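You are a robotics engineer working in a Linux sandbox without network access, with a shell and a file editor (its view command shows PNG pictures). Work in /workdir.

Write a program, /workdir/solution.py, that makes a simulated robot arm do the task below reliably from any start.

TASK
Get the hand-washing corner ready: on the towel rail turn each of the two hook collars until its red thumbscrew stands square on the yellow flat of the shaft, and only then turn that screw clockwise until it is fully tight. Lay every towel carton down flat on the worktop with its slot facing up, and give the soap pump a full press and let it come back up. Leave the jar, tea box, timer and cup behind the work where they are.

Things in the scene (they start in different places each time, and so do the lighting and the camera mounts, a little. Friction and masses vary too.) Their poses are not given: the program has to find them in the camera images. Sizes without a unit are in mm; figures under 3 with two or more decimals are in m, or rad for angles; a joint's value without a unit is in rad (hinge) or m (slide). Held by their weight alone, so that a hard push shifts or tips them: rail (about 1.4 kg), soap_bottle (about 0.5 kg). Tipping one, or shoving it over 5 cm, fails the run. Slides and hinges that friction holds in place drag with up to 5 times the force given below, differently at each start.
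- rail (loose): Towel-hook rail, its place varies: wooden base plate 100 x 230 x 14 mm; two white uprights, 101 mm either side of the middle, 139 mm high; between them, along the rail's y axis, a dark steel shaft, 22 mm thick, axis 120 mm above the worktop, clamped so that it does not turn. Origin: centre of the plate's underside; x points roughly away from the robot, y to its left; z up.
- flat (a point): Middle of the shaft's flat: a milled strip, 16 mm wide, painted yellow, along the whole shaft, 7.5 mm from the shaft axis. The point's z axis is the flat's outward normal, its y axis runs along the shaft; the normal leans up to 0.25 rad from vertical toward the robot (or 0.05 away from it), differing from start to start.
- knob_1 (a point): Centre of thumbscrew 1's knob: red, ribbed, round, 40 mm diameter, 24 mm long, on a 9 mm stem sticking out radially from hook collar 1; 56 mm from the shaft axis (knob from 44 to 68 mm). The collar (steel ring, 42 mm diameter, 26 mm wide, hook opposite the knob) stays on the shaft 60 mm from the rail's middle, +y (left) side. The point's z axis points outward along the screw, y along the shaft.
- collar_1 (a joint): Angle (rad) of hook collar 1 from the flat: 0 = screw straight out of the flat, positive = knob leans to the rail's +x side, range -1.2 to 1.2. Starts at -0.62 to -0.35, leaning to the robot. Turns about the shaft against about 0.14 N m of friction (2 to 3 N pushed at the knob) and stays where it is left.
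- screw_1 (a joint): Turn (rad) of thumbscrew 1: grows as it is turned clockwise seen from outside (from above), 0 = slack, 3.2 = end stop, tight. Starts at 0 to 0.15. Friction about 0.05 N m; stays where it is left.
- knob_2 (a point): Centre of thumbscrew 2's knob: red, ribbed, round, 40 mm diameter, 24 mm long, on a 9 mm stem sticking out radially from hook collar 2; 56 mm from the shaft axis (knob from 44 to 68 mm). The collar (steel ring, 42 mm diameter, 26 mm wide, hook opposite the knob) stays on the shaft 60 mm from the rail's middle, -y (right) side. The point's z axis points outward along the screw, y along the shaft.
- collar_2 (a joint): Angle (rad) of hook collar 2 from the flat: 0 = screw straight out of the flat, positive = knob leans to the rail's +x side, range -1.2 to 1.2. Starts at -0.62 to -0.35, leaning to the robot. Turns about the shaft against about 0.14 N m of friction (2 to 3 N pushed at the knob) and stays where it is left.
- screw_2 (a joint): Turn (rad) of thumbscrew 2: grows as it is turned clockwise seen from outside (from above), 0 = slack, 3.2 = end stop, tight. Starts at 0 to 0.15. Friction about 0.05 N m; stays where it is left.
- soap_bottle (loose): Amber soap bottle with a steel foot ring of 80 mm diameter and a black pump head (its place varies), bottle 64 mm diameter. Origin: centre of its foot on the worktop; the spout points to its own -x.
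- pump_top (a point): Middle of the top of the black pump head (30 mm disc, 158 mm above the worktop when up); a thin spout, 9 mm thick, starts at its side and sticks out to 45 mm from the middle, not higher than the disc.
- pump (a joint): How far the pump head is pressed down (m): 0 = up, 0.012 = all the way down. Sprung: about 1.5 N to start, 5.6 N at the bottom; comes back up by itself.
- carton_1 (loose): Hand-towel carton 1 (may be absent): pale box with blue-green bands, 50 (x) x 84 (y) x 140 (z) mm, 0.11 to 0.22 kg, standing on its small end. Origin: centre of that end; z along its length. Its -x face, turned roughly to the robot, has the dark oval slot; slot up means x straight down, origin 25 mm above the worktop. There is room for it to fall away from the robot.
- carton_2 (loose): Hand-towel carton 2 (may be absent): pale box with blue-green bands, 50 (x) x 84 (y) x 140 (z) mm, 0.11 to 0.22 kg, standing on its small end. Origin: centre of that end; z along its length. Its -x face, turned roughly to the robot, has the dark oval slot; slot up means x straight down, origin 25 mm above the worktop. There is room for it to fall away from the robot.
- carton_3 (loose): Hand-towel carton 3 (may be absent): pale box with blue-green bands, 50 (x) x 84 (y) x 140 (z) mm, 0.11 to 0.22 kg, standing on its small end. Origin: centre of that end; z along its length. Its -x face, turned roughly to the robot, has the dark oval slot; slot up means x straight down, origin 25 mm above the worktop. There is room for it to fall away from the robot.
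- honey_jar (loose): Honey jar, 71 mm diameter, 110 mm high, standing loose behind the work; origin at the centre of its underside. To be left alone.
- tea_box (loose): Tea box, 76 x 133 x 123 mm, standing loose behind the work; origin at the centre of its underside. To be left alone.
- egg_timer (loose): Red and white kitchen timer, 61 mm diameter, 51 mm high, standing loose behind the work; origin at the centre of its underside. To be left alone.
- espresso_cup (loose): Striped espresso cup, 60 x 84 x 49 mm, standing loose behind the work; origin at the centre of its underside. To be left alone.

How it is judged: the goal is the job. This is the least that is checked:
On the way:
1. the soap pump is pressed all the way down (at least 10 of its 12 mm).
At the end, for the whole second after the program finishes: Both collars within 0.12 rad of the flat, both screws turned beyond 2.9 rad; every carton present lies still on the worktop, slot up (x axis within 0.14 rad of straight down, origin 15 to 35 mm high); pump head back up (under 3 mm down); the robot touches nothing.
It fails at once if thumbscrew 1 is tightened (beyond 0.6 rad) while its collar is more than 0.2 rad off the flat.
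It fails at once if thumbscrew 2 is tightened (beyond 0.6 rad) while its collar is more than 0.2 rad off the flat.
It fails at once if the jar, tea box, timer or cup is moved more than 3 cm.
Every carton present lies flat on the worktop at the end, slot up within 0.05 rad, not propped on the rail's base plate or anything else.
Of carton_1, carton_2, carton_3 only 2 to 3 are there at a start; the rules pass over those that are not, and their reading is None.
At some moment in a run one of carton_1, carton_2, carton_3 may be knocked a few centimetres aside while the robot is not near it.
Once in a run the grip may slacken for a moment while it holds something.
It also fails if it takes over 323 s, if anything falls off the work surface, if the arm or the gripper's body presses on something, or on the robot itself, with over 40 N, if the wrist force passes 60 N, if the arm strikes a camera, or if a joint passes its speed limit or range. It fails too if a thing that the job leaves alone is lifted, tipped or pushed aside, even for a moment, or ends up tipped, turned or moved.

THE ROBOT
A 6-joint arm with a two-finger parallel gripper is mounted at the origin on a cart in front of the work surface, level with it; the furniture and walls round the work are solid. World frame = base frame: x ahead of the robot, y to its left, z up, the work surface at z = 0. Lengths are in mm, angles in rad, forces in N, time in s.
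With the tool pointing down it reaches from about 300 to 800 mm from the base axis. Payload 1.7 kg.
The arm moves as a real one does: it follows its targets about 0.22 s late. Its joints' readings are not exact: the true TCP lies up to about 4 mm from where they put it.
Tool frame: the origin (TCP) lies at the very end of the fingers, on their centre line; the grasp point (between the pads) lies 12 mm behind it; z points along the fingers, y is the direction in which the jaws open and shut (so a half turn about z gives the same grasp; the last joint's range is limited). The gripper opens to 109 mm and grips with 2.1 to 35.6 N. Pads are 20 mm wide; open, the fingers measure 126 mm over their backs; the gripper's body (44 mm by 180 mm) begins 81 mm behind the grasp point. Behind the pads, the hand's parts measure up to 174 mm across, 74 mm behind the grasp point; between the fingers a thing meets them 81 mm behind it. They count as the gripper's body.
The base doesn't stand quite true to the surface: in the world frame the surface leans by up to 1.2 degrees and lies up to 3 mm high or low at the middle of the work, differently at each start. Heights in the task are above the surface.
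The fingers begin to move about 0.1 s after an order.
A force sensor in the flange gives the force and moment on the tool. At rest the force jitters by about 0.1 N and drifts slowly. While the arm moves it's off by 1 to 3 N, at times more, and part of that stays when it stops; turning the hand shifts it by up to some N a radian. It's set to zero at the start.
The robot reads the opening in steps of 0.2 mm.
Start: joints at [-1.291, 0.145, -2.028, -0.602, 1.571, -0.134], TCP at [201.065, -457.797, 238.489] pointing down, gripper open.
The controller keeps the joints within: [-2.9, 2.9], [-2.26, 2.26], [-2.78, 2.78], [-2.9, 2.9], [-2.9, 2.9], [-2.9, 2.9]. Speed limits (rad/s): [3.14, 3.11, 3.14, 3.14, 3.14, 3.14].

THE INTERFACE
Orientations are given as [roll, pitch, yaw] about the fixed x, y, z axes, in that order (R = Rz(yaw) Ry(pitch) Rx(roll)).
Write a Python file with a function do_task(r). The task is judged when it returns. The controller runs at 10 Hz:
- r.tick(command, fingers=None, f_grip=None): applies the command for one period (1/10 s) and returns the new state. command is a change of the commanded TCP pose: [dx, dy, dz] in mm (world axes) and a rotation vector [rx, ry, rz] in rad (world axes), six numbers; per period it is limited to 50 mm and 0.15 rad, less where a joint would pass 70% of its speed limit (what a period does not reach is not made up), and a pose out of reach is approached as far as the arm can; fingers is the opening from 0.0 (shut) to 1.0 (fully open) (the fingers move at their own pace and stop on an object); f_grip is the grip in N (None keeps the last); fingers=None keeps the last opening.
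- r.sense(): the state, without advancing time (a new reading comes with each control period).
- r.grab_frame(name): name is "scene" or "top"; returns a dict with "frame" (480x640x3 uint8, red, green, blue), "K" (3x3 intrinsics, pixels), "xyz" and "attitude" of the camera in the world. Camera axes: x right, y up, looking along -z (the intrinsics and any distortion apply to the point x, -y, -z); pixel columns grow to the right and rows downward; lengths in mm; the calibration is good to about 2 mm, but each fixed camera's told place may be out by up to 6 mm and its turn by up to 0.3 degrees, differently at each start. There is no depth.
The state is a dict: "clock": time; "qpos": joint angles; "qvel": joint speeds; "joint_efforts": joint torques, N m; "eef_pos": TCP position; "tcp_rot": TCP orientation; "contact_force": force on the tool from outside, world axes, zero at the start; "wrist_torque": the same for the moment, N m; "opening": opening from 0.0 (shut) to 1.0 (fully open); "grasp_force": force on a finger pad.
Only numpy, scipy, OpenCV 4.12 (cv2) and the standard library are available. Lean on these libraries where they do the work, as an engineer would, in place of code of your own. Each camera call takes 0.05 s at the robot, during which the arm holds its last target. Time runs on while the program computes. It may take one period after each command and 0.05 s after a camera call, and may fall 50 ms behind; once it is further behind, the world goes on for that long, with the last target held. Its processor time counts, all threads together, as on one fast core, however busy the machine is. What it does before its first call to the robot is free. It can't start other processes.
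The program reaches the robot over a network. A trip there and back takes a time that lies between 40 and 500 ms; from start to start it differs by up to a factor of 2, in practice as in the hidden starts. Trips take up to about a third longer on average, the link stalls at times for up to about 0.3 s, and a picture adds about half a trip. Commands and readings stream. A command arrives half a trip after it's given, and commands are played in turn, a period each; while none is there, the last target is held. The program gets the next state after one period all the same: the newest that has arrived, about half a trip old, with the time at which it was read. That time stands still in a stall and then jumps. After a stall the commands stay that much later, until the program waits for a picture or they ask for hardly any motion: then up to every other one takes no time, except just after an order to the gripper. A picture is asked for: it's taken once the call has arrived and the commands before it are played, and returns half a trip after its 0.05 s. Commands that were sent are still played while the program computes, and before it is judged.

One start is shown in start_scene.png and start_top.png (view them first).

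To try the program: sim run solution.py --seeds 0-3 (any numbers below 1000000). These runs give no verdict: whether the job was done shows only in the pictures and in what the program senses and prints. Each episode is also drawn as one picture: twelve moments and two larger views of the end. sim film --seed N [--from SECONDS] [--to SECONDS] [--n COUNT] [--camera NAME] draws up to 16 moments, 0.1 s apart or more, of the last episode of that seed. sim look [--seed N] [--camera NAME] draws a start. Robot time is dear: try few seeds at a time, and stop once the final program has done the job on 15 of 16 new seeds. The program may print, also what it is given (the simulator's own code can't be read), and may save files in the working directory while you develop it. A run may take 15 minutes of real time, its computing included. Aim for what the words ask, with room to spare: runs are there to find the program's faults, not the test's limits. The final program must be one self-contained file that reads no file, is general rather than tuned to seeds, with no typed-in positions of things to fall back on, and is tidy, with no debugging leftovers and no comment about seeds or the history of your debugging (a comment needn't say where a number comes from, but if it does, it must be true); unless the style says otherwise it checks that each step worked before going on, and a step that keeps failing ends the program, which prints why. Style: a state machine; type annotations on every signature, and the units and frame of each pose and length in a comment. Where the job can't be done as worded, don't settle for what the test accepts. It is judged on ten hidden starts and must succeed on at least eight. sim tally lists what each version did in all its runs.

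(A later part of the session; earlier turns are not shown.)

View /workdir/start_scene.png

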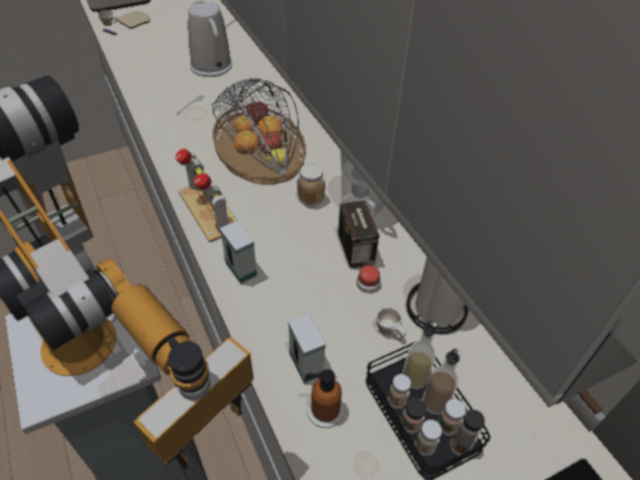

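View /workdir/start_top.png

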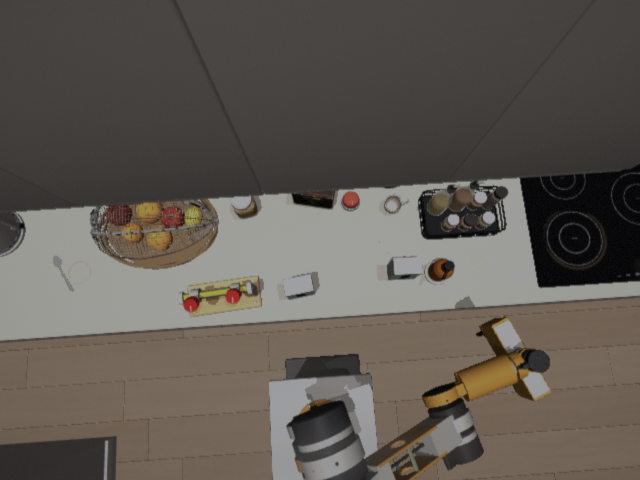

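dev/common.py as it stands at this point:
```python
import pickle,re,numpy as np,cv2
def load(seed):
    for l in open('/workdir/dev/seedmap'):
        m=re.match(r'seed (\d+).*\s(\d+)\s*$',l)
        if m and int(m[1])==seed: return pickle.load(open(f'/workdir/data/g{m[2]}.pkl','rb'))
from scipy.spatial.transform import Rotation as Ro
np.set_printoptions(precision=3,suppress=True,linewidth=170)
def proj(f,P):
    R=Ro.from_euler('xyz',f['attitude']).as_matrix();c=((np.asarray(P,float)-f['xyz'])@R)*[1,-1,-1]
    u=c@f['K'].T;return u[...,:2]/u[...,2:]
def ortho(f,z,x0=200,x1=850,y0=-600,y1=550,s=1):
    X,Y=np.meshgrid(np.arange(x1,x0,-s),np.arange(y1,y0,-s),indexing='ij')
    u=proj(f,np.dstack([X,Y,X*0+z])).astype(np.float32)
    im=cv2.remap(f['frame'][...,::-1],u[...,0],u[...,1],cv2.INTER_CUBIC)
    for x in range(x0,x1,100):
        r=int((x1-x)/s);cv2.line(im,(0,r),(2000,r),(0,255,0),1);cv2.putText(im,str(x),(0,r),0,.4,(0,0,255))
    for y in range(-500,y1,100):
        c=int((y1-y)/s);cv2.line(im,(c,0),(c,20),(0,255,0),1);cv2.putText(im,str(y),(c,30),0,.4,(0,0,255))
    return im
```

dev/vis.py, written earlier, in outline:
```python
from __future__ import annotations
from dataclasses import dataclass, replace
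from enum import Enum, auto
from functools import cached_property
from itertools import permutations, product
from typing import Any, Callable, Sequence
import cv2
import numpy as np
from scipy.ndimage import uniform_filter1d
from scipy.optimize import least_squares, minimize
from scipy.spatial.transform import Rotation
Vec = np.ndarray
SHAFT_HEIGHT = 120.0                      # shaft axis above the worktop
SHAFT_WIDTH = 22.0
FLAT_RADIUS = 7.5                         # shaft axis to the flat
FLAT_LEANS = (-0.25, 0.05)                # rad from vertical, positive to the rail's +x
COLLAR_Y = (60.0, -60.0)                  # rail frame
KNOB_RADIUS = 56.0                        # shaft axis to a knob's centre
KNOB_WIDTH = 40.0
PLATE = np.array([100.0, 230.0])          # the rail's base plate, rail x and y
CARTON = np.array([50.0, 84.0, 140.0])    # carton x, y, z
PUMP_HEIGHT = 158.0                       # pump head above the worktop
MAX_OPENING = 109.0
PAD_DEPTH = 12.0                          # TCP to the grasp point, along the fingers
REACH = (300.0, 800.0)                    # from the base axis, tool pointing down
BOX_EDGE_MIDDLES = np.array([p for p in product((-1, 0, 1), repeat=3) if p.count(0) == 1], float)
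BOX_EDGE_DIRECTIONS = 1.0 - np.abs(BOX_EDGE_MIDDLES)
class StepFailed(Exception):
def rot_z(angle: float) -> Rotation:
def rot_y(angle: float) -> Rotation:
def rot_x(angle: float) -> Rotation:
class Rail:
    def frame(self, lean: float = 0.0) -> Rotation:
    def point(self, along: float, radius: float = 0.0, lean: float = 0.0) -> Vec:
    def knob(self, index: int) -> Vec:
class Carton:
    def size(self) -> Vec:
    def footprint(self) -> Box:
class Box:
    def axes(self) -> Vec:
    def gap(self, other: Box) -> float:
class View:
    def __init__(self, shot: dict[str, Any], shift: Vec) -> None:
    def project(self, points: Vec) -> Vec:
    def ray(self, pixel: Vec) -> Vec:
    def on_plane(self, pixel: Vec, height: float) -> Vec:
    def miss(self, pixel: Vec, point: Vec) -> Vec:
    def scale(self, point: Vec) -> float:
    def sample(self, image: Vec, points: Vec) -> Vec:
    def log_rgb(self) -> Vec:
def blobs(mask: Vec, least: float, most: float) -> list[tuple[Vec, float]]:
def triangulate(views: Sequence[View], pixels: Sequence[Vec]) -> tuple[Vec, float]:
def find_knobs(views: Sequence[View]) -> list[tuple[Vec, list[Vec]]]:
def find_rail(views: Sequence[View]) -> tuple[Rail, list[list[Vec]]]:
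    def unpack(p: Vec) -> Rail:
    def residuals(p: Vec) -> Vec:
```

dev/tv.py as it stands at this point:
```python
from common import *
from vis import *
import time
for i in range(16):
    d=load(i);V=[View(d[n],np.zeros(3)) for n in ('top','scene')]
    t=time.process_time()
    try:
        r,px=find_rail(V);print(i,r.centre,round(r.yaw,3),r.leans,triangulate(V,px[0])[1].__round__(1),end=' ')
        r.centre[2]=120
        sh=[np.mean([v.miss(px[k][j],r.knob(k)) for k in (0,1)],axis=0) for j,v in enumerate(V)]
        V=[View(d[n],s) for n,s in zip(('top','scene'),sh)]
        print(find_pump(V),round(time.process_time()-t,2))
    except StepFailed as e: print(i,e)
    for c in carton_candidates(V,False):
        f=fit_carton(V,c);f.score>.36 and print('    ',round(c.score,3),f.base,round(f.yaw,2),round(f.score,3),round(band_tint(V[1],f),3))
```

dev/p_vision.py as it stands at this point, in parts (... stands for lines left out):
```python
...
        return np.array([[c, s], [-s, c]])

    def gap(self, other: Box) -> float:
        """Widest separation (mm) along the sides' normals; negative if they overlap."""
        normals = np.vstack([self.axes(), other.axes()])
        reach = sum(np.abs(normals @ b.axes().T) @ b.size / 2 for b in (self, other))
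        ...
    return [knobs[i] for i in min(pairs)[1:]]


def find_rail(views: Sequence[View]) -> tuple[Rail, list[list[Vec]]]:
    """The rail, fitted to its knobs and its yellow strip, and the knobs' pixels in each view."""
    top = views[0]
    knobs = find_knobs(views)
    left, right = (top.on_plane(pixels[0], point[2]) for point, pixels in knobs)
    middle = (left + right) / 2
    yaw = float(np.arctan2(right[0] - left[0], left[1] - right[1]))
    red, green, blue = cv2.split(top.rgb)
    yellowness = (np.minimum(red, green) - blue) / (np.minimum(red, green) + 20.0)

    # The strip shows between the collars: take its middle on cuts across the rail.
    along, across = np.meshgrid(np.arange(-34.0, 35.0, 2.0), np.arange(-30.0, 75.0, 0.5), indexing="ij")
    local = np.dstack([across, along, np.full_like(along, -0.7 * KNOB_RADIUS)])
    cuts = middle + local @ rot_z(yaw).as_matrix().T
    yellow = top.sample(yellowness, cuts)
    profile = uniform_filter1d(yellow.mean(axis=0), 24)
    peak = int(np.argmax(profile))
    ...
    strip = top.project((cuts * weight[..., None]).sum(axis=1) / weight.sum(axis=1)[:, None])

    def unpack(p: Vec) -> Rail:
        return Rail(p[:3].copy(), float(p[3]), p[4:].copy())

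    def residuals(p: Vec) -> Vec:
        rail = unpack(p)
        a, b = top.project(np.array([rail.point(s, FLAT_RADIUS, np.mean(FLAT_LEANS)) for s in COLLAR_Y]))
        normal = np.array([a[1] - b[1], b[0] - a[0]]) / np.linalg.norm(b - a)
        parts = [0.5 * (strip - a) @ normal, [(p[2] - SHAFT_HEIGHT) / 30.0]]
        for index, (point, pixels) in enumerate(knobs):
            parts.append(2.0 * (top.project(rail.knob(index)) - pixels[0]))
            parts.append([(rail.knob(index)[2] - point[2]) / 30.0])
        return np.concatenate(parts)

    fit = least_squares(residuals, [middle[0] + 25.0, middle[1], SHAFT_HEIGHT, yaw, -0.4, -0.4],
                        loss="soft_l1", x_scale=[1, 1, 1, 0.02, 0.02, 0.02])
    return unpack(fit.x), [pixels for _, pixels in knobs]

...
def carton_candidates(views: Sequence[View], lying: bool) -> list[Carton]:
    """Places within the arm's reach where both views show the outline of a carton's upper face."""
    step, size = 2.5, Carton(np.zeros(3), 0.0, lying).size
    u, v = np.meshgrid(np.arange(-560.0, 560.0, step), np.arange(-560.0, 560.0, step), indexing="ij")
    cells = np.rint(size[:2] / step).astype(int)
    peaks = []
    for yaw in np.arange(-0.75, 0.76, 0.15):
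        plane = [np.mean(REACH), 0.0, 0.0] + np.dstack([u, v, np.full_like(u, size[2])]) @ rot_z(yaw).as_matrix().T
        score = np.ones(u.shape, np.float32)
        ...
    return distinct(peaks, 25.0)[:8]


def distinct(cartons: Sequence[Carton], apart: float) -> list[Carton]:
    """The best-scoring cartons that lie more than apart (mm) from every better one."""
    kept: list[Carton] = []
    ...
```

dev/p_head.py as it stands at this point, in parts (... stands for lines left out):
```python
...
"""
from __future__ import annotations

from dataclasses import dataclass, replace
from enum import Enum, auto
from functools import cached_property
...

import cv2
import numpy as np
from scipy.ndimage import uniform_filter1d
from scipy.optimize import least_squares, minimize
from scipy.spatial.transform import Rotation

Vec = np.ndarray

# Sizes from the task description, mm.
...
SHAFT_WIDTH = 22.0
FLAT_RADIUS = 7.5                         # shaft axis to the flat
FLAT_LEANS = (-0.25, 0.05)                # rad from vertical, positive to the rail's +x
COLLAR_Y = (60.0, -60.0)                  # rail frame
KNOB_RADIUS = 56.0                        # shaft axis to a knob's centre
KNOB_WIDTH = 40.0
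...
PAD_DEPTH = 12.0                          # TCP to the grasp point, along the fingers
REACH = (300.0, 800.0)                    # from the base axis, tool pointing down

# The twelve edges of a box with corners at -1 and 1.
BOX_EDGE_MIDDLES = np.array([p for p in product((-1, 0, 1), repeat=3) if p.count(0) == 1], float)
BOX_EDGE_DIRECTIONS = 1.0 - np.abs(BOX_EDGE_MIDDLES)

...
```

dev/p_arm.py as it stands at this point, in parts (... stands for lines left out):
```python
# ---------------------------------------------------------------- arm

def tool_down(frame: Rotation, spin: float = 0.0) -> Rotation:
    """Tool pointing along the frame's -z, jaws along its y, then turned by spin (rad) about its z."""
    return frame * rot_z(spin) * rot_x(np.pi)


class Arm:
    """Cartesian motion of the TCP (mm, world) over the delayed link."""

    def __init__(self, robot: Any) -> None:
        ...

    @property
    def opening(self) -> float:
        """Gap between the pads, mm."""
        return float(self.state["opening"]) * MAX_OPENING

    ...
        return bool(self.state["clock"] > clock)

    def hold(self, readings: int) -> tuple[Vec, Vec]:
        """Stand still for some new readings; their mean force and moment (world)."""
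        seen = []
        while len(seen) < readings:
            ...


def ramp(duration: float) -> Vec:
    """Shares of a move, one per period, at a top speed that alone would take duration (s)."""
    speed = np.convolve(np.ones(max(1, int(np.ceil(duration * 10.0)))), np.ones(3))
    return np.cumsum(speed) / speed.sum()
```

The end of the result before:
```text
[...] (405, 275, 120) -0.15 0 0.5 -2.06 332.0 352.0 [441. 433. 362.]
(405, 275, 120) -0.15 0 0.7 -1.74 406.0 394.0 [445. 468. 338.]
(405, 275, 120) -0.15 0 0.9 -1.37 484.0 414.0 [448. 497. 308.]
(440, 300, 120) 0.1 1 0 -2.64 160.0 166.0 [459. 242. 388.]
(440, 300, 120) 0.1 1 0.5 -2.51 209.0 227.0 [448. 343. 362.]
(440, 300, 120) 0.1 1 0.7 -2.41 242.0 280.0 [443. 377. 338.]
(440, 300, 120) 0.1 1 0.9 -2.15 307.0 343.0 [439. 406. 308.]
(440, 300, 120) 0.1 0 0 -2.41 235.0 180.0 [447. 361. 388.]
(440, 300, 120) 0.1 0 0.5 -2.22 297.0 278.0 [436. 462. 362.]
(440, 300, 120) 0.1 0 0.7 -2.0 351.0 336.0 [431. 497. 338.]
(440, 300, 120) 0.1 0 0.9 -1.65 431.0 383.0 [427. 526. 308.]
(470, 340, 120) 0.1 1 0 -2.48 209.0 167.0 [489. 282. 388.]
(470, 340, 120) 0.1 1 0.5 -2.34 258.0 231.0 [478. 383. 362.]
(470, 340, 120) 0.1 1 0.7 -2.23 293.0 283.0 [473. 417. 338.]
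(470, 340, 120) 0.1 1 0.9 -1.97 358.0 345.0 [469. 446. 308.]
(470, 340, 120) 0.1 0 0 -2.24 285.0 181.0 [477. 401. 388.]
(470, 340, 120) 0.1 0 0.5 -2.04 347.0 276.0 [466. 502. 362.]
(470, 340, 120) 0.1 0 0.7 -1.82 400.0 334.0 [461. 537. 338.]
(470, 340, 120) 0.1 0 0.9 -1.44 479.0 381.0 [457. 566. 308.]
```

```bash
cd /workdir/dev; cat > p_flat.py <<'E'


def find_cartons(views: Sequence[View], lying: bool) -> list[Carton]:
    """All cartons that stand on a small end, or all that lie on a broad side."""
    fits = [fit_carton(views, guess) for guess in carton_candidates(views, lying)
            if band_tint(views[1], guess) > -0.1]
    LOG and [print('   cand', lying, c.base, round(c.yaw, 2), round(c.score, 2), round(band_tint(views[1], c), 3), round(slot_darkness(views[0], c), 2)) for c in fits if c.score > .3]
    return distinct([c for c in fits if c.score > 0.4 and band_tint(views[1], c) > 0.01], 60.0)


def slot_darkness(top: View, carton: Carton) -> float:
    """How much darker (0 to 1) the middle of a lying carton's upper face is than its sides."""
    along = np.linspace(-25.0, 25.0, 11)
    middle, left, right = (
        top.sample(top.rgb, carton.base + rot_z(carton.yaw).apply([[x, y, CARTON[0]] for x in along])).mean()
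        for y in (0.0, 33.0, -33.0))
    return float(1.0 - 2.0 * middle / (left + right))


def still_there(view: View, carton: Carton) -> bool:
    """Whether the carton's outline fits the view better in its place than a little way off."""
    def best(radii: Sequence[float]) -> float:
        return max(outline_score(view, replace(carton, base=carton.base + shift))
                   for radius in radii for shift in ring(radius, 0.0))

    here, elsewhere = best([0.0, 3.0, 6.0]), best([16.0, 24.0, 32.0, 40.0, 48.0])
    LOG and print('   still', round(here, 2), round(elsewhere, 2))
    return here > max(0.3, elsewhere)


def measure_flat(top: View, rail: Rail) -> tuple[float, float]:
    """The flat's lean from vertical and its standard error (rad), from the view from above.

    A lean moves the yellow strip across the shaft, so one dark margin narrows and the other
    widens. A blurred profile (wood, steel, yellow, steel, wood) is fitted between the collars.
    """
    span = np.linspace(-27.0, 33.0, 11)  # mm along the shaft
    turn = rail.frame().as_matrix()
    column, row = top.project(rail.centre).astype(int)
    columns, rows = np.meshgrid(column + np.arange(-25, 26), row + np.arange(-25, 26))
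    rays = np.dstack([columns, rows, np.ones_like(rows)]) @ (turn.T @ top.axes @ np.linalg.inv(top.K)).T
    eye = (top.origin - rail.centre) @ turn
    bearing = float(np.arctan2(eye[0], eye[2]))
    sideways, _, facing = rot_y(bearing).as_matrix().T
    hits = eye + rays * ((FLAT_RADIUS - eye @ facing) / (rays @ facing))[..., None]
    across, along = hits @ sideways, hits[..., 1]
    pixel = 1.0 / top.scale(rail.centre)
    rgb = top.rgb[rows, columns]
    knob = cv2.dilate((rgb[..., 0] > 2.0 * rgb[..., 1] + 15.0).astype(np.uint8), np.ones((5, 5))) > 0
    usable = (along > span[0]) & (along < span[-1]) & ~knob
    yellow = np.clip(yellowness(rgb) - 0.3, 0.0, None) * usable * (np.abs(across) < 20.0)
    if yellow.sum() < 2.0:
        raise StepFailed("the yellow flat is hidden")
    across = across - np.average(across, weights=yellow)

    inside = usable & (np.abs(across) < SHAFT_WIDTH / 2 + 2.0 * pixel)
    s, t = across[inside], along[inside]
    channels = rgb[inside] @ np.array([[1.0, 0.0, -1.0], [-0.5, 1.0, -0.5], [1 / 3, 1 / 3, 1 / 3]]).T
    wood = np.clip(1.0 - np.abs(t[:, None] - span) / (span[1] - span[0]), 0.0, None)
    smooth = 0.1 * np.diff(np.eye(len(span)), axis=0)
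    grey_steel = block_diag(10.0 * np.eye(2, 4), smooth, smooth)
    even_steel = block_diag([[3.0, -3.0, 0.0, 0.0]], smooth, smooth)
    weights = np.ones(len(s))

    def misfit(p: Vec) -> Vec:
        """p: strip's middle, slope, half width, near and far outline (mm), blur (pixels)."""
        beyond = [ndtr((s - p[0] - p[1] * t / 30.0 - edge) / (p[5] * pixel)) for edge in (-p[3], -p[2], p[2], p[4])]
        paint = beyond[1] - beyond[2]
        basis = np.column_stack([beyond[0] - beyond[1], beyond[2] - beyond[3], paint, paint * t / 30.0,
                                 wood * (1.0 - beyond[0])[:, None], wood * beyond[3][:, None]])
        errors = []
        for values, prior in zip(channels.T, (grey_steel, grey_steel, even_steel)):
            colours = np.linalg.lstsq(np.vstack([basis * weights[:, None], prior]),
                                      np.concatenate([values * weights, np.zeros(len(prior))]), rcond=None)[0]
            errors.append(basis @ colours - values)
        return np.array(errors)

    p = np.array([0.0, 0.0, 7.5, 11.0, 11.0, 0.7])
    for _ in range(3):
        p = least_squares(lambda q: (misfit(q) * weights).ravel(), p, max_nfev=10,
                          bounds=([-4, -3, 6, 8, 8, 0.3], [4, 3, 8, 14, 14, 2.0])).x
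        error = np.linalg.norm(misfit(p), axis=0)
        weights = 1.0 / np.hypot(1.0, error / (2.0 * np.median(error)))
    leans = bearing + np.array([p[3] - SHAFT_OUTLINE, SHAFT_OUTLINE - p[4]]) / FLAT_RADIUS

    # A shadow beside the shaft passes for steel, so that side counts for less.
    light = rgb.mean(axis=2)
    levels = np.array([[np.median(light[usable & (side * across > a) & (side * across < a + 3.5)])
                        for a in (13.5, 17.0)] for side in (-1, 1)])
    shade = np.clip(0.92 - levels.min(axis=1) / max(levels.max(), 170.0), 0.0, None)
    trust = 1.0 / (0.04 + 0.4 * shade) ** 2
    LOG and print('   flat', leans, shade, p)
    return float(np.average(leans, weights=trust)), float(trust.sum() ** -0.5)


def likely_flat(seen: float, error: float, leans: Vec) -> float:
    """Weigh the seen lean (rad) against the range that the collars' starting leans (rad) allow."""
    grid = np.linspace(FLAT_LEANS[0] - 0.02, FLAT_LEANS[1] + 0.02, 69)
    weight = (1.0 + ((grid - seen) / error) ** 2 / 5.0) ** -3
    for lean in leans:
        weight *= ndtr((lean - grid - COLLAR_START[0]) / 0.03) * ndtr((COLLAR_START[1] - lean + grid) / 0.03) + 1e-3
    return float(np.average(grid, weights=weight))


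def pointer_turn(top: View, rail: Rail, index: int) -> float:
    """Clockwise turn (rad) of a knob's white pointer from the rail's -x side, seen from above."""
    turns = np.linspace(-1.5, 2 * np.pi - 1.5, 64, endpoint=False)
    spokes = np.array([[[-r * np.cos(a), r * np.sin(a), 12.0] for r in (7.0, 10.0, 13.0)] for a in turns])
    points = rail.knob(index) + spokes @ rail.frame(rail.leans[index]).as_matrix().T
    return float(turns[np.argmax(top.sample(top.rgb, points)[..., 1:].mean(axis=(1, 2)))])
E
python3 - <<'E'
s=open('p_vision.py').read()
s=s.replace('''    red, green, blue = cv2.split(top.rgb)
    yellowness = (np.minimum(red, green) - blue) / (np.minimum(red, green) + 20.0)
''','').replace("yellow = top.sample(yellowness, cuts)","yellow = yellowness(top.sample(top.rgb, cuts))")
s=s.replace('''def find_rail(views: Sequence[View]) -> tuple[Rail, list[list[Vec]]]:
    """The rail, fitted to its knobs and its yellow strip, and the knobs' pixels in each view."""''','''def yellowness(rgb: Vec) -> Vec:
    warm = np.minimum(rgb[..., 0], rgb[..., 1])
    return (warm - rgb[..., 2]) / (warm + 20.0)


def find_rail(views: Sequence[View], flat: float) -> tuple[Rail, list[list[Vec]]]:
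    """The rail, fitted to its knobs and its strip at lean flat (rad); the knobs' pixels per view."""''')
s=s.replace("FLAT_RADIUS, np.mean(FLAT_LEANS))","FLAT_RADIUS, flat)")
s=s.replace("parts = [0.5 * (strip - a) @ normal, [(p[2] - SHAFT_HEIGHT) / 30.0]]","parts = [0.5 * (strip - a) @ normal]")
s=s.replace("for index, (point, pixels) in enumerate(knobs):","for index, (_, pixels) in enumerate(knobs):").replace("            parts.append([(rail.knob(index)[2] - point[2]) / 30.0])\n","")
s=s.replace("Rail(p[:3].copy(), float(p[3]), p[4:].copy())","Rail(np.array([p[0], p[1], SHAFT_HEIGHT]), float(p[2]), p[3:].copy())")
s=s.replace("middle[1], SHAFT_HEIGHT, yaw,","middle[1], yaw,").replace("x_scale=[1, 1, 1, 0.02","x_scale=[1, 1, 0.02")
s=s.replace('''    u, v = np.meshgrid(np.arange(-560.0, 560.0, step), np.arange(-560.0, 560.0, step), indexing="ij")
    cells''','''    cells''')
a=s.index("    peaks = []\n");b=s.index("def distinct")
s=s[:a]+'''    x, y = np.meshgrid(np.arange(REACH[0] - 80.0, REACH[1], step), np.arange(-600.0, 600.0, step), indexing="ij")
    plane = np.dstack([x, y, np.full_like(x, size[2])])
    images = [view.sample(view.log_rgb, plane) for view in views]
    pale = [(image.min(axis=2) > np.log(135.0)).astype(np.float32) for image in images]
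    slopes = [[np.roll(image, 1, axis) - np.roll(image, -1, axis) for axis in (0, 1)] for image in images]
    offsets = np.dstack(np.mgrid[-34:35, -34:35]) * step
    reachable = (np.hypot(x, y) < REACH[1]) & (x > REACH[0])
    peaks = []
    for yaw in np.arange(-0.75, 0.76, 0.15):
        axes = Box(np.zeros(2), size[:2], yaw).axes().astype(np.float32)
        past = np.abs(offsets @ axes.T) - size[:2] / 2
        face = (past < -5.0).all(axis=2) * 1.0
        sides = [np.exp(-(past[..., k] / 3.0) ** 2) * (past[..., 1 - k] < 0.0) for k in (0, 1)]
        score = reachable * 1.0
        for light, (dx, dy) in zip(pale, slopes):
            outline = 0.0
            for (c, s), side in zip(axes, sides):
                contrast = np.sqrt(cv2.transform((c * dx + s * dy) ** 2, np.ones((1, 3))))
                outline += cv2.filter2D(contrast / (contrast + 0.3), -1, side / side.sum()) / 2
            filled = cv2.filter2D(light, -1, face / face.sum()) / (0.6 if lying else 0.95)
            score *= cv2.dilate(outline * np.clip(filled, 0.0, 1.0) ** 3, np.ones((3, 3)))
        score = cv2.GaussianBlur(score, (0, 0), 1.0)
        best = (score >= cv2.dilate(score, np.ones((15, 15)))) & (score > 0.03)
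        peaks += [Carton(p * [1, 1, 0], float(yaw), lying, float(s)) for p, s in zip(plane[best], score[best])]
    return distinct(peaks, 25.0)[:8]


'''+s[b:]
s=s.replace("Widest separation (mm) along the sides' normals; negative if they overlap.","Widest separation (mm) along the sides' normals; negative if they overlap.")
open('p_vision.py','w').write(s)
s=open('p_head.py').read()
s=s.replace("from scipy.ndimage","from scipy.linalg import block_diag\nfrom scipy.ndimage").replace("import Rotation\n","import Rotation\nfrom scipy.special import ndtr\n")
s=s.replace("COLLAR_Y =","COLLAR_START = (-0.62, -0.35)             # rad from the flat\nCOLLAR_Y =")
s=s.replace("\n# The twelve","""BOTTLE_FOOT = 80.0
FINGER = np.array([20.0, 8.5])            # a finger's width and thickness

SHAFT_OUTLINE = 10.55                     # half the shaft's width as the view from above shows it
LOG = True

# The twelve""")
open('p_head.py','w').write(s)
E
cat > p_arm.py <<'E'


# ---------------------------------------------------------------- arm

def tool_down(frame: Rotation, spin: float = 0.0) -> Rotation:
    """Tool pointing along the frame's -z, jaws along its y, then turned by spin (rad) about its z."""
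    return frame * rot_z(spin) * rot_x(np.pi)


def ramp(duration: float) -> Vec:
    """Shares of a move, one per period, at a top speed that alone would take duration (s)."""
    speed = np.convolve(np.ones(max(1, int(np.ceil(duration / PERIOD)))), np.ones(3))
    return np.cumsum(speed) / speed.sum()


class Arm:
    """Cartesian motion of the TCP (mm, world) over the delayed link."""

    def __init__(self, robot: Any) -> None:
        self.robot = robot
        self.state: dict[str, Any] = robot.sense()
        self.target_pos, self.target_rot = self.pos, self.rot

    @property
    def pos(self) -> Vec:
        return np.array(self.state["eef_pos"], float)

    @property
    def rot(self) -> Rotation:
        return Rotation.from_euler("xyz", self.state["tcp_rot"])

    @property
    def force(self) -> Vec:
        return np.array(self.state["contact_force"], float)

    @property
    def moment(self) -> Vec:
        return np.array(self.state["wrist_torque"], float)

    @property
    def opening(self) -> float:
        """Gap between the pads, mm."""
        return float(self.state["opening"]) * MAX_OPENING

    def step(self, pos: Vec | None = None, rot: Rotation | None = None, **gripper: float) -> bool:
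        """Command a pose (mm, world) for one period; True if a new reading came back."""
        pos = self.target_pos if pos is None else np.array(pos, float)
        rot = self.target_rot if rot is None else rot
        clock = self.state["clock"]
        command = np.concatenate([pos - self.target_pos, (rot * self.target_rot.inv()).as_rotvec()])
        self.state = self.robot.tick(command.tolist(), **gripper)
        self.target_pos, self.target_rot = pos, rot
        LOG and TRACE.append([self.state['clock'], *self.pos, *pos, *self.force, *self.moment, self.opening, self.state['grasp_force'], *self.state['qpos']])
        return bool(self.state["clock"] > clock)

    def hold(self, readings: int) -> tuple[Vec, Vec]:
        """Stand still for some new readings; their mean force and moment (world)."""
        seen = []
        while len(seen) < readings:
            if self.step():
                seen.append(np.concatenate([self.force, self.moment]))
        mean = np.mean(seen, axis=0)
        return mean[:3], mean[3:]

    def wait_for(self, done: Callable[[], bool], readings: int) -> bool:
        """Stand still until done holds, for at most so many new readings."""
        for _ in range(readings):
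            self.hold(1)
            if done():
                return True
        return False

    def near_target(self, within: float) -> bool:
        """Whether the TCP is within (mm) of its target, a turn counting at a 50 mm lever."""
        turn = (self.rot * self.target_rot.inv()).magnitude()
        return bool(max(np.linalg.norm(self.pos - self.target_pos), 50.0 * turn) < within)

    def glide(self, pos: Vec, rot: Rotation | None = None, speed: float = 250.0, spin: float = 1.1) -> None:
        """Send a straight move to pos (mm, world), at most at speed (mm/s) and spin (rad/s)."""
        start, start_rot = self.target_pos, self.target_rot
        turn = np.zeros(3) if rot is None else (rot * start_rot.inv()).as_rotvec()
        for share in ramp(max(np.linalg.norm(pos - start) / speed, np.linalg.norm(turn) / spin)):
            self.step(start + share * (pos - start), Rotation.from_rotvec(share * turn) * start_rot)

    def move(self, pos: Vec, rot: Rotation | None = None, speed: float = 250.0, within: float = 0.5) -> None:
        """Go through free space to pos (mm, world) and arrive within (mm) of it."""
        rot = self.target_rot if rot is None else rot
        for _ in range(3):
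            self.glide(pos, rot, speed)
            if self.wait_for(lambda: self.near_target(within), 18):
                return
            LOG and print('   resync', self.pos - self.target_pos, (self.rot * self.target_rot.inv()).as_rotvec() * 1000)
            if self.near_target(within + 1.0) and _ > 0:
                return
            if np.linalg.norm(self.force) > 25.0:
                break
            # Commands are increments, so an error that lasts is made up from the reading.
            self.target_pos, self.target_rot = self.pos, self.rot
        raise StepFailed(f"the arm did not reach {np.round(pos)} mm")

    def rise(self, height: float) -> None:
        """Go straight up to height (mm) if the TCP is below it."""
        if self.target_pos[2] < height:
            self.glide(np.append(self.target_pos[:2], height))

    def travel(self, pos: Vec, rot: Rotation, height: float = TRAVEL_HEIGHT) -> None:
        """Send a move up to height (mm), across to above pos (mm, world) and round to rot."""
        self.rise(height)
        self.glide(np.append(pos[:2], max(height, pos[2])), rot, speed=300.0)

    def feel_down(self, lowest: float, push: float, pace: float) -> bool:
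        """Creep down at pace (mm/s) until pushed back with push (N), or to height lowest (mm)."""
        free = self.hold(3)[0][2]
        while self.force[2] - free < push:
            if self.target_pos[2] < lowest:
                return self.wait_for(lambda: self.force[2] - free > push, 8)
            # The target never gets far ahead of the last reading, which bounds the force.
            ahead = self.pos[2] - self.target_pos[2] > 2.2
            self.step(self.target_pos - [0.0, 0.0, 0.04 if ahead else pace * PERIOD])
        return True

    def open_to(self, gap: float) -> None:
        """Open the fingers to gap (mm) and wait for them."""
        self.step(fingers=gap / MAX_OPENING, f_grip=20.0)
        if not self.wait_for(lambda: abs(self.opening - gap) < 3.0, 25):
            raise StepFailed("the fingers did not open")

    def close_on(self, width: float, grip: float, pace: float = 60.0) -> float:
        """Close at pace (mm/s) with grip (N) on something of about width (mm); the gap (mm)."""
        for gap in np.arange(self.opening, width - 8.0, -pace * PERIOD):
            self.step(fingers=gap / MAX_OPENING, f_grip=grip)
        self.step(fingers=0.0, f_grip=grip)
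        self.wait_for(lambda: self.state["grasp_force"] > 0.7 * grip or self.opening < 2.0, 20)
        return self.opening
E
cat > p_job.py <<'E'


# ---------------------------------------------------------------- the job

class State(Enum):
    SURVEY = auto()
    LAY_CARTON = auto()
    CHECK_CARTONS = auto()
    FEEL_SHAFT = auto()
    TURN_COLLARS = auto()
    CHECK_COLLARS = auto()
    TIGHTEN_SCREWS = auto()
    PRESS_PUMP = auto()
    FINAL_CHECK = auto()
    DONE = auto()


class Job:
    """The state machine. Each state does one step, checks it and names the next state."""

    def __init__(self, robot: Any) -> None:
        self.robot = robot
        self.arm = Arm(robot)
        self.park = (self.arm.pos, self.arm.rot)  # hides nothing from either camera
        self.shifts = np.zeros((2, 3))            # correction of each camera's place, mm, world
        self.felt = np.zeros(3)                   # felt minus seen place of the rail, mm, world
        self.flat = float(np.mean(FLAT_LEANS))    # rad from vertical, positive to the rail's +x
        self.first_views: list[View] = []
        self.rail = Rail(np.zeros(3), 0.0, np.zeros(2))
        self.pump = np.zeros(3)                   # top of the pump head, mm, world
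        self.standing: list[Carton] = []
        self.lying: list[Carton] = []
        self.carton_count = 0
        self.turned = [0.0, 0.0]                  # rad each screw has been turned
        self.tight = [False, False]
        self.pressed = False
        self.shaft_felt = False
        self.visits: Counter[State] = Counter()

    def run(self) -> None:
        steps: dict[State, Callable[[], State]] = {
            State.SURVEY: self.survey,
            State.LAY_CARTON: self.lay_carton,
            State.CHECK_CARTONS: self.check_cartons,
            State.FEEL_SHAFT: self.feel_shaft,
            State.TURN_COLLARS: self.turn_collars,
            State.CHECK_COLLARS: self.check_collars,
            State.TIGHTEN_SCREWS: self.tighten_screws,
            State.PRESS_PUMP: self.press_pump,
            State.FINAL_CHECK: self.final_check,
        }
        state, reason = State.SURVEY, "its result was never as it should be"
        while state is not State.DONE:
            self.visits[state] += 1
            LOG and print(round(self.arm.state['clock'], 1), state.name)
            if self.visits[state] > (8 if state in (State.LAY_CARTON, State.CHECK_CARTONS) else 4):
                print(f"Stopped: {state.name} keeps failing: {reason}")
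                return
            try:
                state = steps[state]()
            except StepFailed as failure:
                reason = str(failure)
                print(f"{state.name}: {reason}")
                self.back_off()
                state = {State.LAY_CARTON: State.CHECK_CARTONS, State.TURN_COLLARS: State.CHECK_COLLARS,
                         State.TIGHTEN_SCREWS: State.CHECK_COLLARS}.get(state, state)
        print("Done: cartons laid, collars square, screws tight, pump pressed.")

    def back_off(self) -> None:
        """Let go and withdraw along the fingers, then upward."""
        arm = self.arm
        if arm.state["grasp_force"] > 0.5 and arm.opening > 2.0:
            arm.step(fingers=min(1.0, (arm.opening + 25.0) / MAX_OPENING))
        arm.hold(10)
        arm.target_pos, arm.target_rot = arm.pos, arm.rot
        if arm.pos[2] < TRAVEL_HEIGHT - 20.0:
            arm.glide(arm.pos - arm.rot.apply([0.0, 0.0, 35.0]), speed=80.0)
        arm.rise(TRAVEL_HEIGHT)

    # -------- looking

    def picture(self, camera: int) -> View:
        shot = self.robot.grab_frame(CAMERAS[camera])
        LOG and SHOTS.append((self.arm.state['clock'], camera, shot, self.shifts[camera].copy()))
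        return View(shot, self.shifts[camera])

    def look(self) -> list[View]:
        """Both views, with the arm out of the way."""
        if np.linalg.norm(self.arm.target_pos - self.park[0]) > 5.0:
            self.arm.travel(*self.park)
            self.arm.move(*self.park, within=10.0)
        return [self.picture(camera) for camera in range(len(CAMERAS))]

    def see_rail(self, views: Sequence[View]) -> Rail:
        """Update the rail from the views; returns it as seen, without the felt correction."""
        seen = find_rail(views, self.flat)[0]
        self.rail = replace(seen, centre=seen.centre + self.felt)
        return seen

    def survey(self) -> State:
        """Find everything, and make the two cameras agree at the knobs."""
        views = self.look()
        rail, pixels = find_rail(views, self.flat)
        miss = np.mean([views[1].miss(pixels[k][1], rail.knob(k)) for k in (0, 1)], axis=0)
        shifts = np.array([np.zeros(3), miss]) - [miss[0] / 2, 0.0, 0.0]
        for view, shift in zip(views, shifts):
            view.origin += shift
        self.shifts += shifts
        self.first_views = views
        self.see_rail(views)
        self.pump = find_pump(views)
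        self.standing = find_cartons(views, lying=False)
        self.carton_count = len(self.standing)
        LOG and print('  ', self.rail, self.pump, miss)
        # A knock can topple a standing carton, so the cartons come first.
        return State.LAY_CARTON if self.standing else State.CHECK_CARTONS

    # -------- cartons

    def obstacles(self, carton: Carton) -> list[Box]:
        """Footprints of everything in the row but this carton."""
        fixed = [Box(self.rail.centre[:2], PLATE, self.rail.yaw), Box(self.pump[:2], np.full(2, BOTTLE_FOOT), 0.0)]
        return fixed + [other.footprint() for other in self.standing + self.lying if other is not carton]

    def plan_bed(self, carton: Carton) -> Carton:
        """Where to lay a standing carton: from its slot side outward, clear of its neighbours."""
        boxes = self.obstacles(carton)

        def bed(aside: float, turn: float) -> Carton:
            offset = rot_z(carton.yaw + turn).apply([(CARTON[2] - CARTON[0]) / 2, aside, 0.0])
            return Carton(carton.base * [1, 1, 0] + offset, carton.yaw + turn, lying=True)

        def cost(choice: tuple[float, float]) -> float:
            place = bed(*choice)
            crowding = sum(max(0.0, 45.0 - place.footprint().gap(box)) ** 2 for box in boxes)
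            return crowding + 0.3 * choice[0] ** 2 + 300.0 * choice[1] ** 2 + 3000.0 * place.yaw ** 2

        return bed(*min(product(np.linspace(-24.0, 24.0, 7), np.linspace(-0.5, 0.5, 11)), key=cost))

    def lay_carton(self) -> State:
        """Grip the nearest standing carton by its top, swing it, and lower it about its far edge."""
        arm = self.arm
        carton = min(self.standing, key=lambda c: abs(c.base[1] - arm.target_pos[1]))
        bed = self.plan_bed(carton)
        hold = np.array([-4.0, 0.0, CARTON[2] - 22.0])  # grasp point, mm, carton frame
        grasp = carton.base * [1, 1, 0] + rot_z(carton.yaw).apply(hold)
        arm.step(fingers=1.0)
        above = np.append(grasp[:2], CARTON[2] + 30.0)
        arm.travel(above, tool_down(rot_z(carton.yaw)), PUMP_HEIGHT + 30.0)
        arm.move(above, within=6.0)
        if not still_there(self.picture(1), carton):
            raise StepFailed("the carton is no longer where it was seen")
        arm.glide(grasp - [0.0, 0.0, PAD_DEPTH], speed=120.0)
        width = arm.close_on(CARTON[1], grip=20.0, pace=120.0)
        LOG and print('   width', width, bed, arm.pos - arm.target_pos)
        if abs(width - CARTON[1]) > 8.0:
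            raise StepFailed(f"the fingers closed to {width:.0f} mm and missed the carton")

        edge = bed.base - rot_z(bed.yaw).apply([CARTON[2] / 2, 0.0, 0.0])
        lever = hold - [CARTON[0] / 2, 0.0, 0.0]

        def on_arc(tip: float) -> Vec:
            """Grasp point (mm, world) with the carton tipped by tip (rad) about its far edge."""
            return edge + (rot_z(bed.yaw) * rot_y(tip)).apply(lever)

        def carry(point: Vec, yaw: float, pitch: float, **gripper: float) -> None:
            tool = tool_down(rot_z(yaw) * rot_y(pitch))
            arm.step(point + tool.apply([0.0, 0.0, PAD_DEPTH]), tool, **gripper)

        # Up to SWING the hand turns with the carton; from there the carton pivots between the pads.
        for share in ramp(0.7):
            point = grasp + share * (on_arc(SWING) - grasp) + [0.0, 0.0, 10.0 * np.sin(np.pi * share) ** 0.5]
            carry(point, carton.yaw + share * (bed.yaw - carton.yaw), share * SWING)
        for share in ramp(1.4):
            point = on_arc(SWING + share * (np.pi / 2 - SWING)) - [0.0, 0.0, 5.0 * share]
            carry(point, bed.yaw, (1.0 - share) * SWING, f_grip=7.0)
        arm.wait_for(lambda: arm.near_target(3.0), 12)
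        LOG and print('   down', arm.opening, arm.force, arm.pos - arm.target_pos)
        if abs(arm.opening - width) > 5.0:
            raise StepFailed("the carton slipped out of the fingers")
        arm.step(fingers=1.0, f_grip=20.0)
        arm.hold(3)
        self.standing = [other for other in self.standing if other is not carton]
        self.lying.append(bed)
        return State.LAY_CARTON if self.standing else State.CHECK_CARTONS

    def cartons_laid(self, views: Sequence[View]) -> bool:
        """Whether all cartons lie slot up and clear of other things; False if some still stand."""
        self.lying = [c for c in find_cartons(views, lying=True) if slot_darkness(views[0], c) > 0.15]
        self.standing = [c for c in find_cartons(views, lying=False)
                         if all(c.footprint().gap(other.footprint()) > -10.0 for other in self.lying)]
        if self.standing:
            return False
        if len(self.lying) < max(2, self.carton_count):
            raise StepFailed("a carton neither stands nor lies slot up")
        if any(c.footprint().gap(box) < -8.0 for c in self.lying for box in self.obstacles(c)[:1] + self.obstacles(c)[2:]):
            raise StepFailed("a carton is propped on something")
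        return True

    def check_cartons(self) -> State:
        views = self.look()
        self.see_rail(views)
        if not self.cartons_laid(views):
            return State.LAY_CARTON
        return State.FINAL_CHECK if self.pressed else State.FEEL_SHAFT

    # -------- rail

    def centre_on(self, width: float, gap: float) -> Vec:
        """Centre the jaws on a thing of width (mm) between them; the TCP then (mm, world).

        With the lightest grip the first finger to touch stops both. What is left of the gap
        says how far off the hand is, and the force says which way.
        """
        arm = self.arm
        axis = arm.target_rot.apply([0.0, 1.0, 0.0])
        for _ in range(4):
            free = arm.hold(3)[0]
            closed = arm.close_on(width, grip=LIGHT_GRIP, pace=40.0)
            push = (arm.hold(3)[0] - free) @ axis
            off = np.sign(push) * max(0.0, arm.opening - width) / 2 if abs(push) > 1.0 else 0.0
            centre = arm.pos + off * axis
            LOG and print('   centre', width, round(closed, 2), round(arm.opening, 2), round(push, 2), round(off, 2))
            arm.open_to(gap)
            if closed < width - 6.0:
                raise StepFailed("the fingers closed on nothing")
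            if abs(off) < 1.0:
                return centre
            arm.move(centre)
        raise StepFailed("the fingers could not be centred")

    def feel_shaft(self) -> State:
        """Measure the flat's lean by eye, and the shaft's place as the arm reckons it by touch."""
        arm, rail = self.arm, self.rail
        start = find_rail(self.first_views, self.flat)[0]
        lean, error = measure_flat(self.first_views[0], start)
        self.flat = likely_flat(lean, error, start.leans)
        rail.leans = find_rail(self.first_views, self.flat)[0].leans
        LOG and print('   lean', round(lean, 3), round(error, 3), start.leans, '->', round(self.flat, 3), [round(pointer_turn(self.first_views[0], start, k), 2) for k in (0, 1)])

        tool = tool_down(rail.frame(), ACROSS)
        arm.step(fingers=70.0 / MAX_OPENING)
        arm.travel(rail.centre, tool)
        arm.move(rail.point(0.0, KNOB_RADIUS), within=3.0)
        arm.move(rail.point(0.0, -PAD_DEPTH), speed=80.0)
        axis = self.centre_on(SHAFT_GAP, 45.0)
        arm.glide(np.append(axis[:2], SHAFT_HEIGHT + 25.0), speed=120.0)
        arm.move(arm.target_pos, within=2.0)
        arm.step(fingers=0.0, f_grip=20.0)
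        if not arm.feel_down(SHAFT_HEIGHT - 5.0, push=4.0, pace=4.0):
            raise StepFailed("the fingers did not meet the shaft")
        axis[2] = arm.pos[2] - SHAFT_WIDTH / 2
        arm.glide(arm.target_pos + [0.0, 0.0, 20.0], speed=80.0)
        self.felt += axis - rail.centre
        rail.centre = axis
        LOG and print('   felt', self.felt)
        return State.TURN_COLLARS

    def off_flat(self) -> list[int]:
        return [k for k in (0, 1) if abs(self.rail.leans[k] - self.flat) > COLLAR_TOLERANCE]

    def turn_collars(self) -> State:
        """Grip each knob with the jaws across the shaft and roll it about the shaft onto the flat.

        A firm grip turns the collar with a pure moment, where a push could tip the rail. The hand
        slants along the shaft so that the elbow need not fold up.
        """
        arm, rail = self.arm, self.rail

        def pose(index: int, lean: float, back: float = 0.0) -> tuple[Vec, Rotation]:
            tool = tool_down(rail.frame(lean) * rot_x(-SLANT), ACROSS)
            return rail.point(COLLAR_Y[index], KNOB_RADIUS, lean) + tool.apply([0.0, 0.0, PAD_DEPTH - 2.0 - back]), tool

        for index in self.off_flat():
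            lean = rail.leans[index]
            arm.step(fingers=70.0 / MAX_OPENING)
            arm.travel(*pose(index, lean, back=45.0), height=TRAVEL_HEIGHT - 15.0)
            arm.move(*pose(index, lean, back=45.0), within=3.0)
            arm.move(*pose(index, lean), speed=60.0)
            free = arm.hold(3)
            width = arm.close_on(KNOB_WIDTH, grip=10.0, pace=40.0)
            arm.step(f_grip=FIRM_GRIP)
            LOG and print('   knob', round(arm.state['clock'], 1), width, arm.hold(3)[0] - free[0])
            if abs(width - KNOB_WIDTH) > 8.0:
                raise StepFailed(f"the fingers closed to {width:.0f} mm and missed the knob")
            for share in ramp(abs(self.flat - lean) / 0.2):
                arm.step(*pose(index, lean + share * (self.flat - lean)))
                if np.linalg.norm(arm.force - free[0]) > 30.0:
                    raise StepFailed("the collar is jammed")
            arm.hold(10)
            LOG and print('   rolled', round(arm.state['clock'], 1), arm.opening, arm.force - free[0], arm.moment - free[1], arm.pos - arm.target_pos)
            arm.open_to(70.0)
            arm.glide(*pose(index, self.flat, back=45.0), speed=120.0)
        return State.CHECK_COLLARS

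    def check_collars(self) -> State:
        views = self.look()
        seen = self.see_rail(views)
        LOG and print('  ', self.rail, self.rail.leans - self.flat, measure_flat(views[0], seen))
        return State.TURN_COLLARS if self.off_flat() else State.TIGHTEN_SCREWS

    def tighten_screws(self) -> State:
        for index in (0, 1):
            if not self.tight[index]:
                self.tighten(index)
        return State.PRESS_PUMP if not self.pressed else State.FINAL_CHECK

    def tighten(self, index: int) -> None:
        """Centre on a knob and turn it clockwise until its end stop is felt."""
        arm, rail = self.arm, self.rail
        frame = rail.frame(self.flat)
        axis = frame.apply([0.0, 0.0, 1.0])
        tcp = rail.point(COLLAR_Y[index], KNOB_RADIUS - PAD_DEPTH + 2.0, self.flat)
        arm.step(fingers=66.0 / MAX_OPENING)
        arm.travel(tcp + 50.0 * axis, tool_down(frame), height=TRAVEL_HEIGHT - 15.0)
        arm.move(tcp + 50.0 * axis, within=3.0)
        arm.move(tcp, speed=80.0)
        along = frame.apply([0.0, 1.0, 0.0])
        tcp = tcp + along * ((self.centre_on(KNOB_GAP, 60.0) - tcp) @ along)
        LOG and print('   along', (tcp - rail.knob(index)) @ along)

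        # The jaws start, and after half a turn end, across the shaft, which keeps the screw square.
        arm.move(tcp, tool_down(frame, ACROSS))
        free, free_moment = arm.hold(3)
        width = arm.close_on(KNOB_WIDTH, grip=SCREW_GRIP, pace=40.0)
        LOG and print('   screw', round(arm.state['clock'], 1), width, arm.hold(3)[0] - free)
        if abs(width - KNOB_WIDTH) > 8.0:
            raise StepFailed(f"the fingers closed to {width:.0f} mm and missed the knob")
        wrist, turn, drags = arm.state["qpos"][5], 0.0, []
        slack = max(0.0, SURE_SLACK - self.turned[index])
        for share in ramp(slack / 0.7):
            turn = share * slack
            arm.step(tcp, tool_down(frame, ACROSS - turn))
            drags.append((arm.moment - free_moment) @ axis)
        drag = float(np.median(drags[-10:]))
        felt = 0
        while felt < 2 and arm.state["qpos"][5] < WRIST_RANGE:
            ahead = turn - (arm.state["qpos"][5] - wrist) > 0.06
            turn += 0.002 if ahead or felt else 0.012
            if arm.step(tcp, tool_down(frame, ACROSS - turn)):
                felt = felt + 1 if (arm.moment - free_moment) @ axis > drag + STOP_MOMENT else 0
        self.turned[index] += arm.state["qpos"][5] - wrist
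        self.tight[index] = felt >= 2
        LOG and print('   turned', round(arm.state['clock'], 1), self.turned, drag, felt, arm.force - free)
        arm.open_to(60.0)
        arm.glide(tcp + 50.0 * axis, speed=120.0)
        arm.glide(arm.target_pos, tool_down(frame), spin=1.3)
        if not self.tight[index]:
            raise StepFailed("the wrist ran out of turn before the screw was tight")

    # -------- pump

    def press_pump(self) -> State:
        """Press the head to its stop with shut fingers, and feel the spring bring it back."""
        arm = self.arm
        top = self.pump + self.felt * [0.5, 0.5, 0.0]
        arm.step(fingers=0.0, f_grip=20.0)
        arm.travel(top, tool_down(rot_z(0.0)))
        arm.move(top + [0.0, 0.0, 14.0], speed=150.0)
        free = arm.hold(3)[0][2]
        if not arm.feel_down(PUMP_HEIGHT - 30.0, push=11.0, pace=6.0):
            raise StepFailed("the fingers did not meet the pump head")
        pushed = arm.hold(4)[0][2] - free
        bottom = arm.pos
        arm.glide(bottom + [0.0, 0.0, 9.5], speed=15.0)
        arm.wait_for(lambda: arm.near_target(0.7), 15)
        spring, lift = arm.hold(4)[0][2], arm.pos[2] - bottom[2]
        arm.move(bottom + [0.0, 0.0, 22.0], speed=15.0, within=1.5)
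        spring -= arm.hold(4)[0][2]
        LOG and print('   pump', bottom, pushed, lift, spring)
        if spring < 0.7:
            raise StepFailed("the pump head did not follow the fingers up through a full stroke")
        self.pressed = True
        return State.FINAL_CHECK

    def final_check(self) -> State:
        views = self.look()
        seen = self.see_rail(views)
        LOG and print('  ', self.rail, self.rail.leans - self.flat, [round(pointer_turn(views[0], seen, k), 2) for k in (0, 1)], measure_flat(views[0], seen), find_pump(views) - self.pump)
        if not self.cartons_laid(views):
            return State.LAY_CARTON
        return State.DONE


def do_task(r: Any) -> None:
    Job(r).run()
E
python3 - <<'E'
s=open('p_head.py').read()
s=s.replace("from dataclasses","from collections import Counter\nfrom dataclasses")
s=s.replace("LOG = True\n",'''SHAFT_GAP = 19.0                          # what the gripper reads when shut on the shaft
KNOB_GAP = 38.0

CAMERAS = ("top", "scene")
PERIOD = 0.1                              # s
TRAVEL_HEIGHT = 240.0                     # TCP, world; clear of the knobs and the pump
ACROSS = np.pi / 2                        # rad of tool spin that puts the jaws across the shaft
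SLANT = 0.55                              # rad the hand leans along the shaft to turn a collar
SWING = 0.55                              # rad the hand tips a carton before letting it pivot
LIGHT_GRIP, SCREW_GRIP, FIRM_GRIP = 2.1, 20.0, 33.0  # N
COLLAR_TOLERANCE = 0.045                  # rad
SURE_SLACK = 2.95                         # rad that any screw turns before its end stop
STOP_MOMENT = 0.12                        # N m above the running drag
WRIST_RANGE = 2.75                        # rad, last joint
LOG = True
TRACE, SHOTS = [], []
''')
open('p_head.py','w').write(s)
E
cat > build.sh <<'E'
cd /workdir/dev; cat p_head.py p_vision.py p_flat.py p_arm.py p_job.py > vis.py
cat vis.py - > full.py <<'X'

def do_task(r):
    import pickle
    np.set_printoptions(precision=2,suppress=True,linewidth=170)
    try: Job(r).run()
    finally:
        k=int(abs(SHOTS[0][2]['xyz'][0])*1000);print('id',k)
        pickle.dump((np.array(TRACE),SHOTS),open(f'/workdir/data/r{k}.pkl','wb'))
X
E
sh build.sh; cat > tv.py <<'E'
from common import *
import vis
from vis import *
import time
cv2.setNumThreads(1)
for i in range(16):
    d=load(i);V=[View(d[n],np.zeros(3)) for n in ('top','scene')]
    t=time.process_time()
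    r,px=find_rail(V,-.1)
    V[1].origin+=np.mean([V[1].miss(px[k][1],r.knob(k)) for k in (0,1)],axis=0)
    t1=time.process_time();find_pump(V);t2=time.process_time();vis.LOG=False;C=find_cartons(V,False);t3=time.process_time()
    l,e=measure_flat(V[0],r)
    print(i,len(C),np.array([t1-t,t2-t1,t3-t2,time.process_time()-t3]),r.leans,np.array([l,e,likely_flat(l,e,r.leans)]),[round(pointer_turn(V[0],r,k),2) for k in (0,1)])
E
OMP_NUM_THREADS=1 python3 tv.py
```

```text
0 3 [0.089 0.37  1.028 0.107] [-0.514 -0.746] [-0.095  0.039 -0.127] [0.07, -0.03]
1 3 [0.037 0.208 0.95  0.109] [-0.649 -0.549] [-0.075  0.039 -0.086] [0.07, 0.07]
2 3 [0.036 0.202 0.808 0.117] [-0.482 -0.662] [-0.103  0.039 -0.095] [0.07, -0.03]
3 3 [0.037 0.203 0.837 0.14 ] [-0.701 -0.699] [-0.223  0.039 -0.213] [0.07, 0.07]
4 2 [0.028 0.203 1.083 0.093] [-0.579 -0.463] [-0.035  0.038 -0.035] [0.07, 0.17]
5 3 [0.03  0.204 0.859 0.106] [-0.695 -0.717] [-0.102  0.028 -0.124] [0.07, -0.03]
6 2 [0.026 0.21  0.844 0.117] [-0.417 -0.435] [0.054 0.028 0.04 ] [-0.03, 0.07]
7 3 [0.037 0.206 1.323 0.187] [-0.523 -0.786] [-0.147  0.039 -0.162] [0.27, 0.17]
8 2 [0.049 0.318 1.086 0.117] [-0.499 -0.388] [0.025 0.039 0.022] [0.07, -0.03]
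9 3 [0.038 0.228 0.926 0.119] [-0.403 -0.432] [-0.039  0.028 -0.022] [0.07, 0.07]
10 3 [0.037 0.232 1.013 0.099] [-0.672 -0.521] [-0.011  0.032 -0.054] [0.27, -0.03]
11 3 [0.043 0.232 1.031 0.119] [-0.573 -0.76 ] [-0.177  0.028 -0.178] [-0.03, -0.03]
12 3 [0.037 0.233 0.958 0.102] [-0.597 -0.615] [-0.002  0.039 -0.035] [0.07, 0.07]
13 3 [0.034 0.224 1.105 0.119] [-0.548 -0.67 ] [-0.189  0.03  -0.172] [0.07, 0.07]
14 3 [0.048 0.359 1.389 0.242] [-0.549 -0.486] [-0.063  0.039 -0.057] [0.07, 0.17]
15 2 [0.036 0.242 1.073 0.09 ] [-0.66  -0.534] [-0.069  0.039 -0.084] [0.07, 0.07]
```

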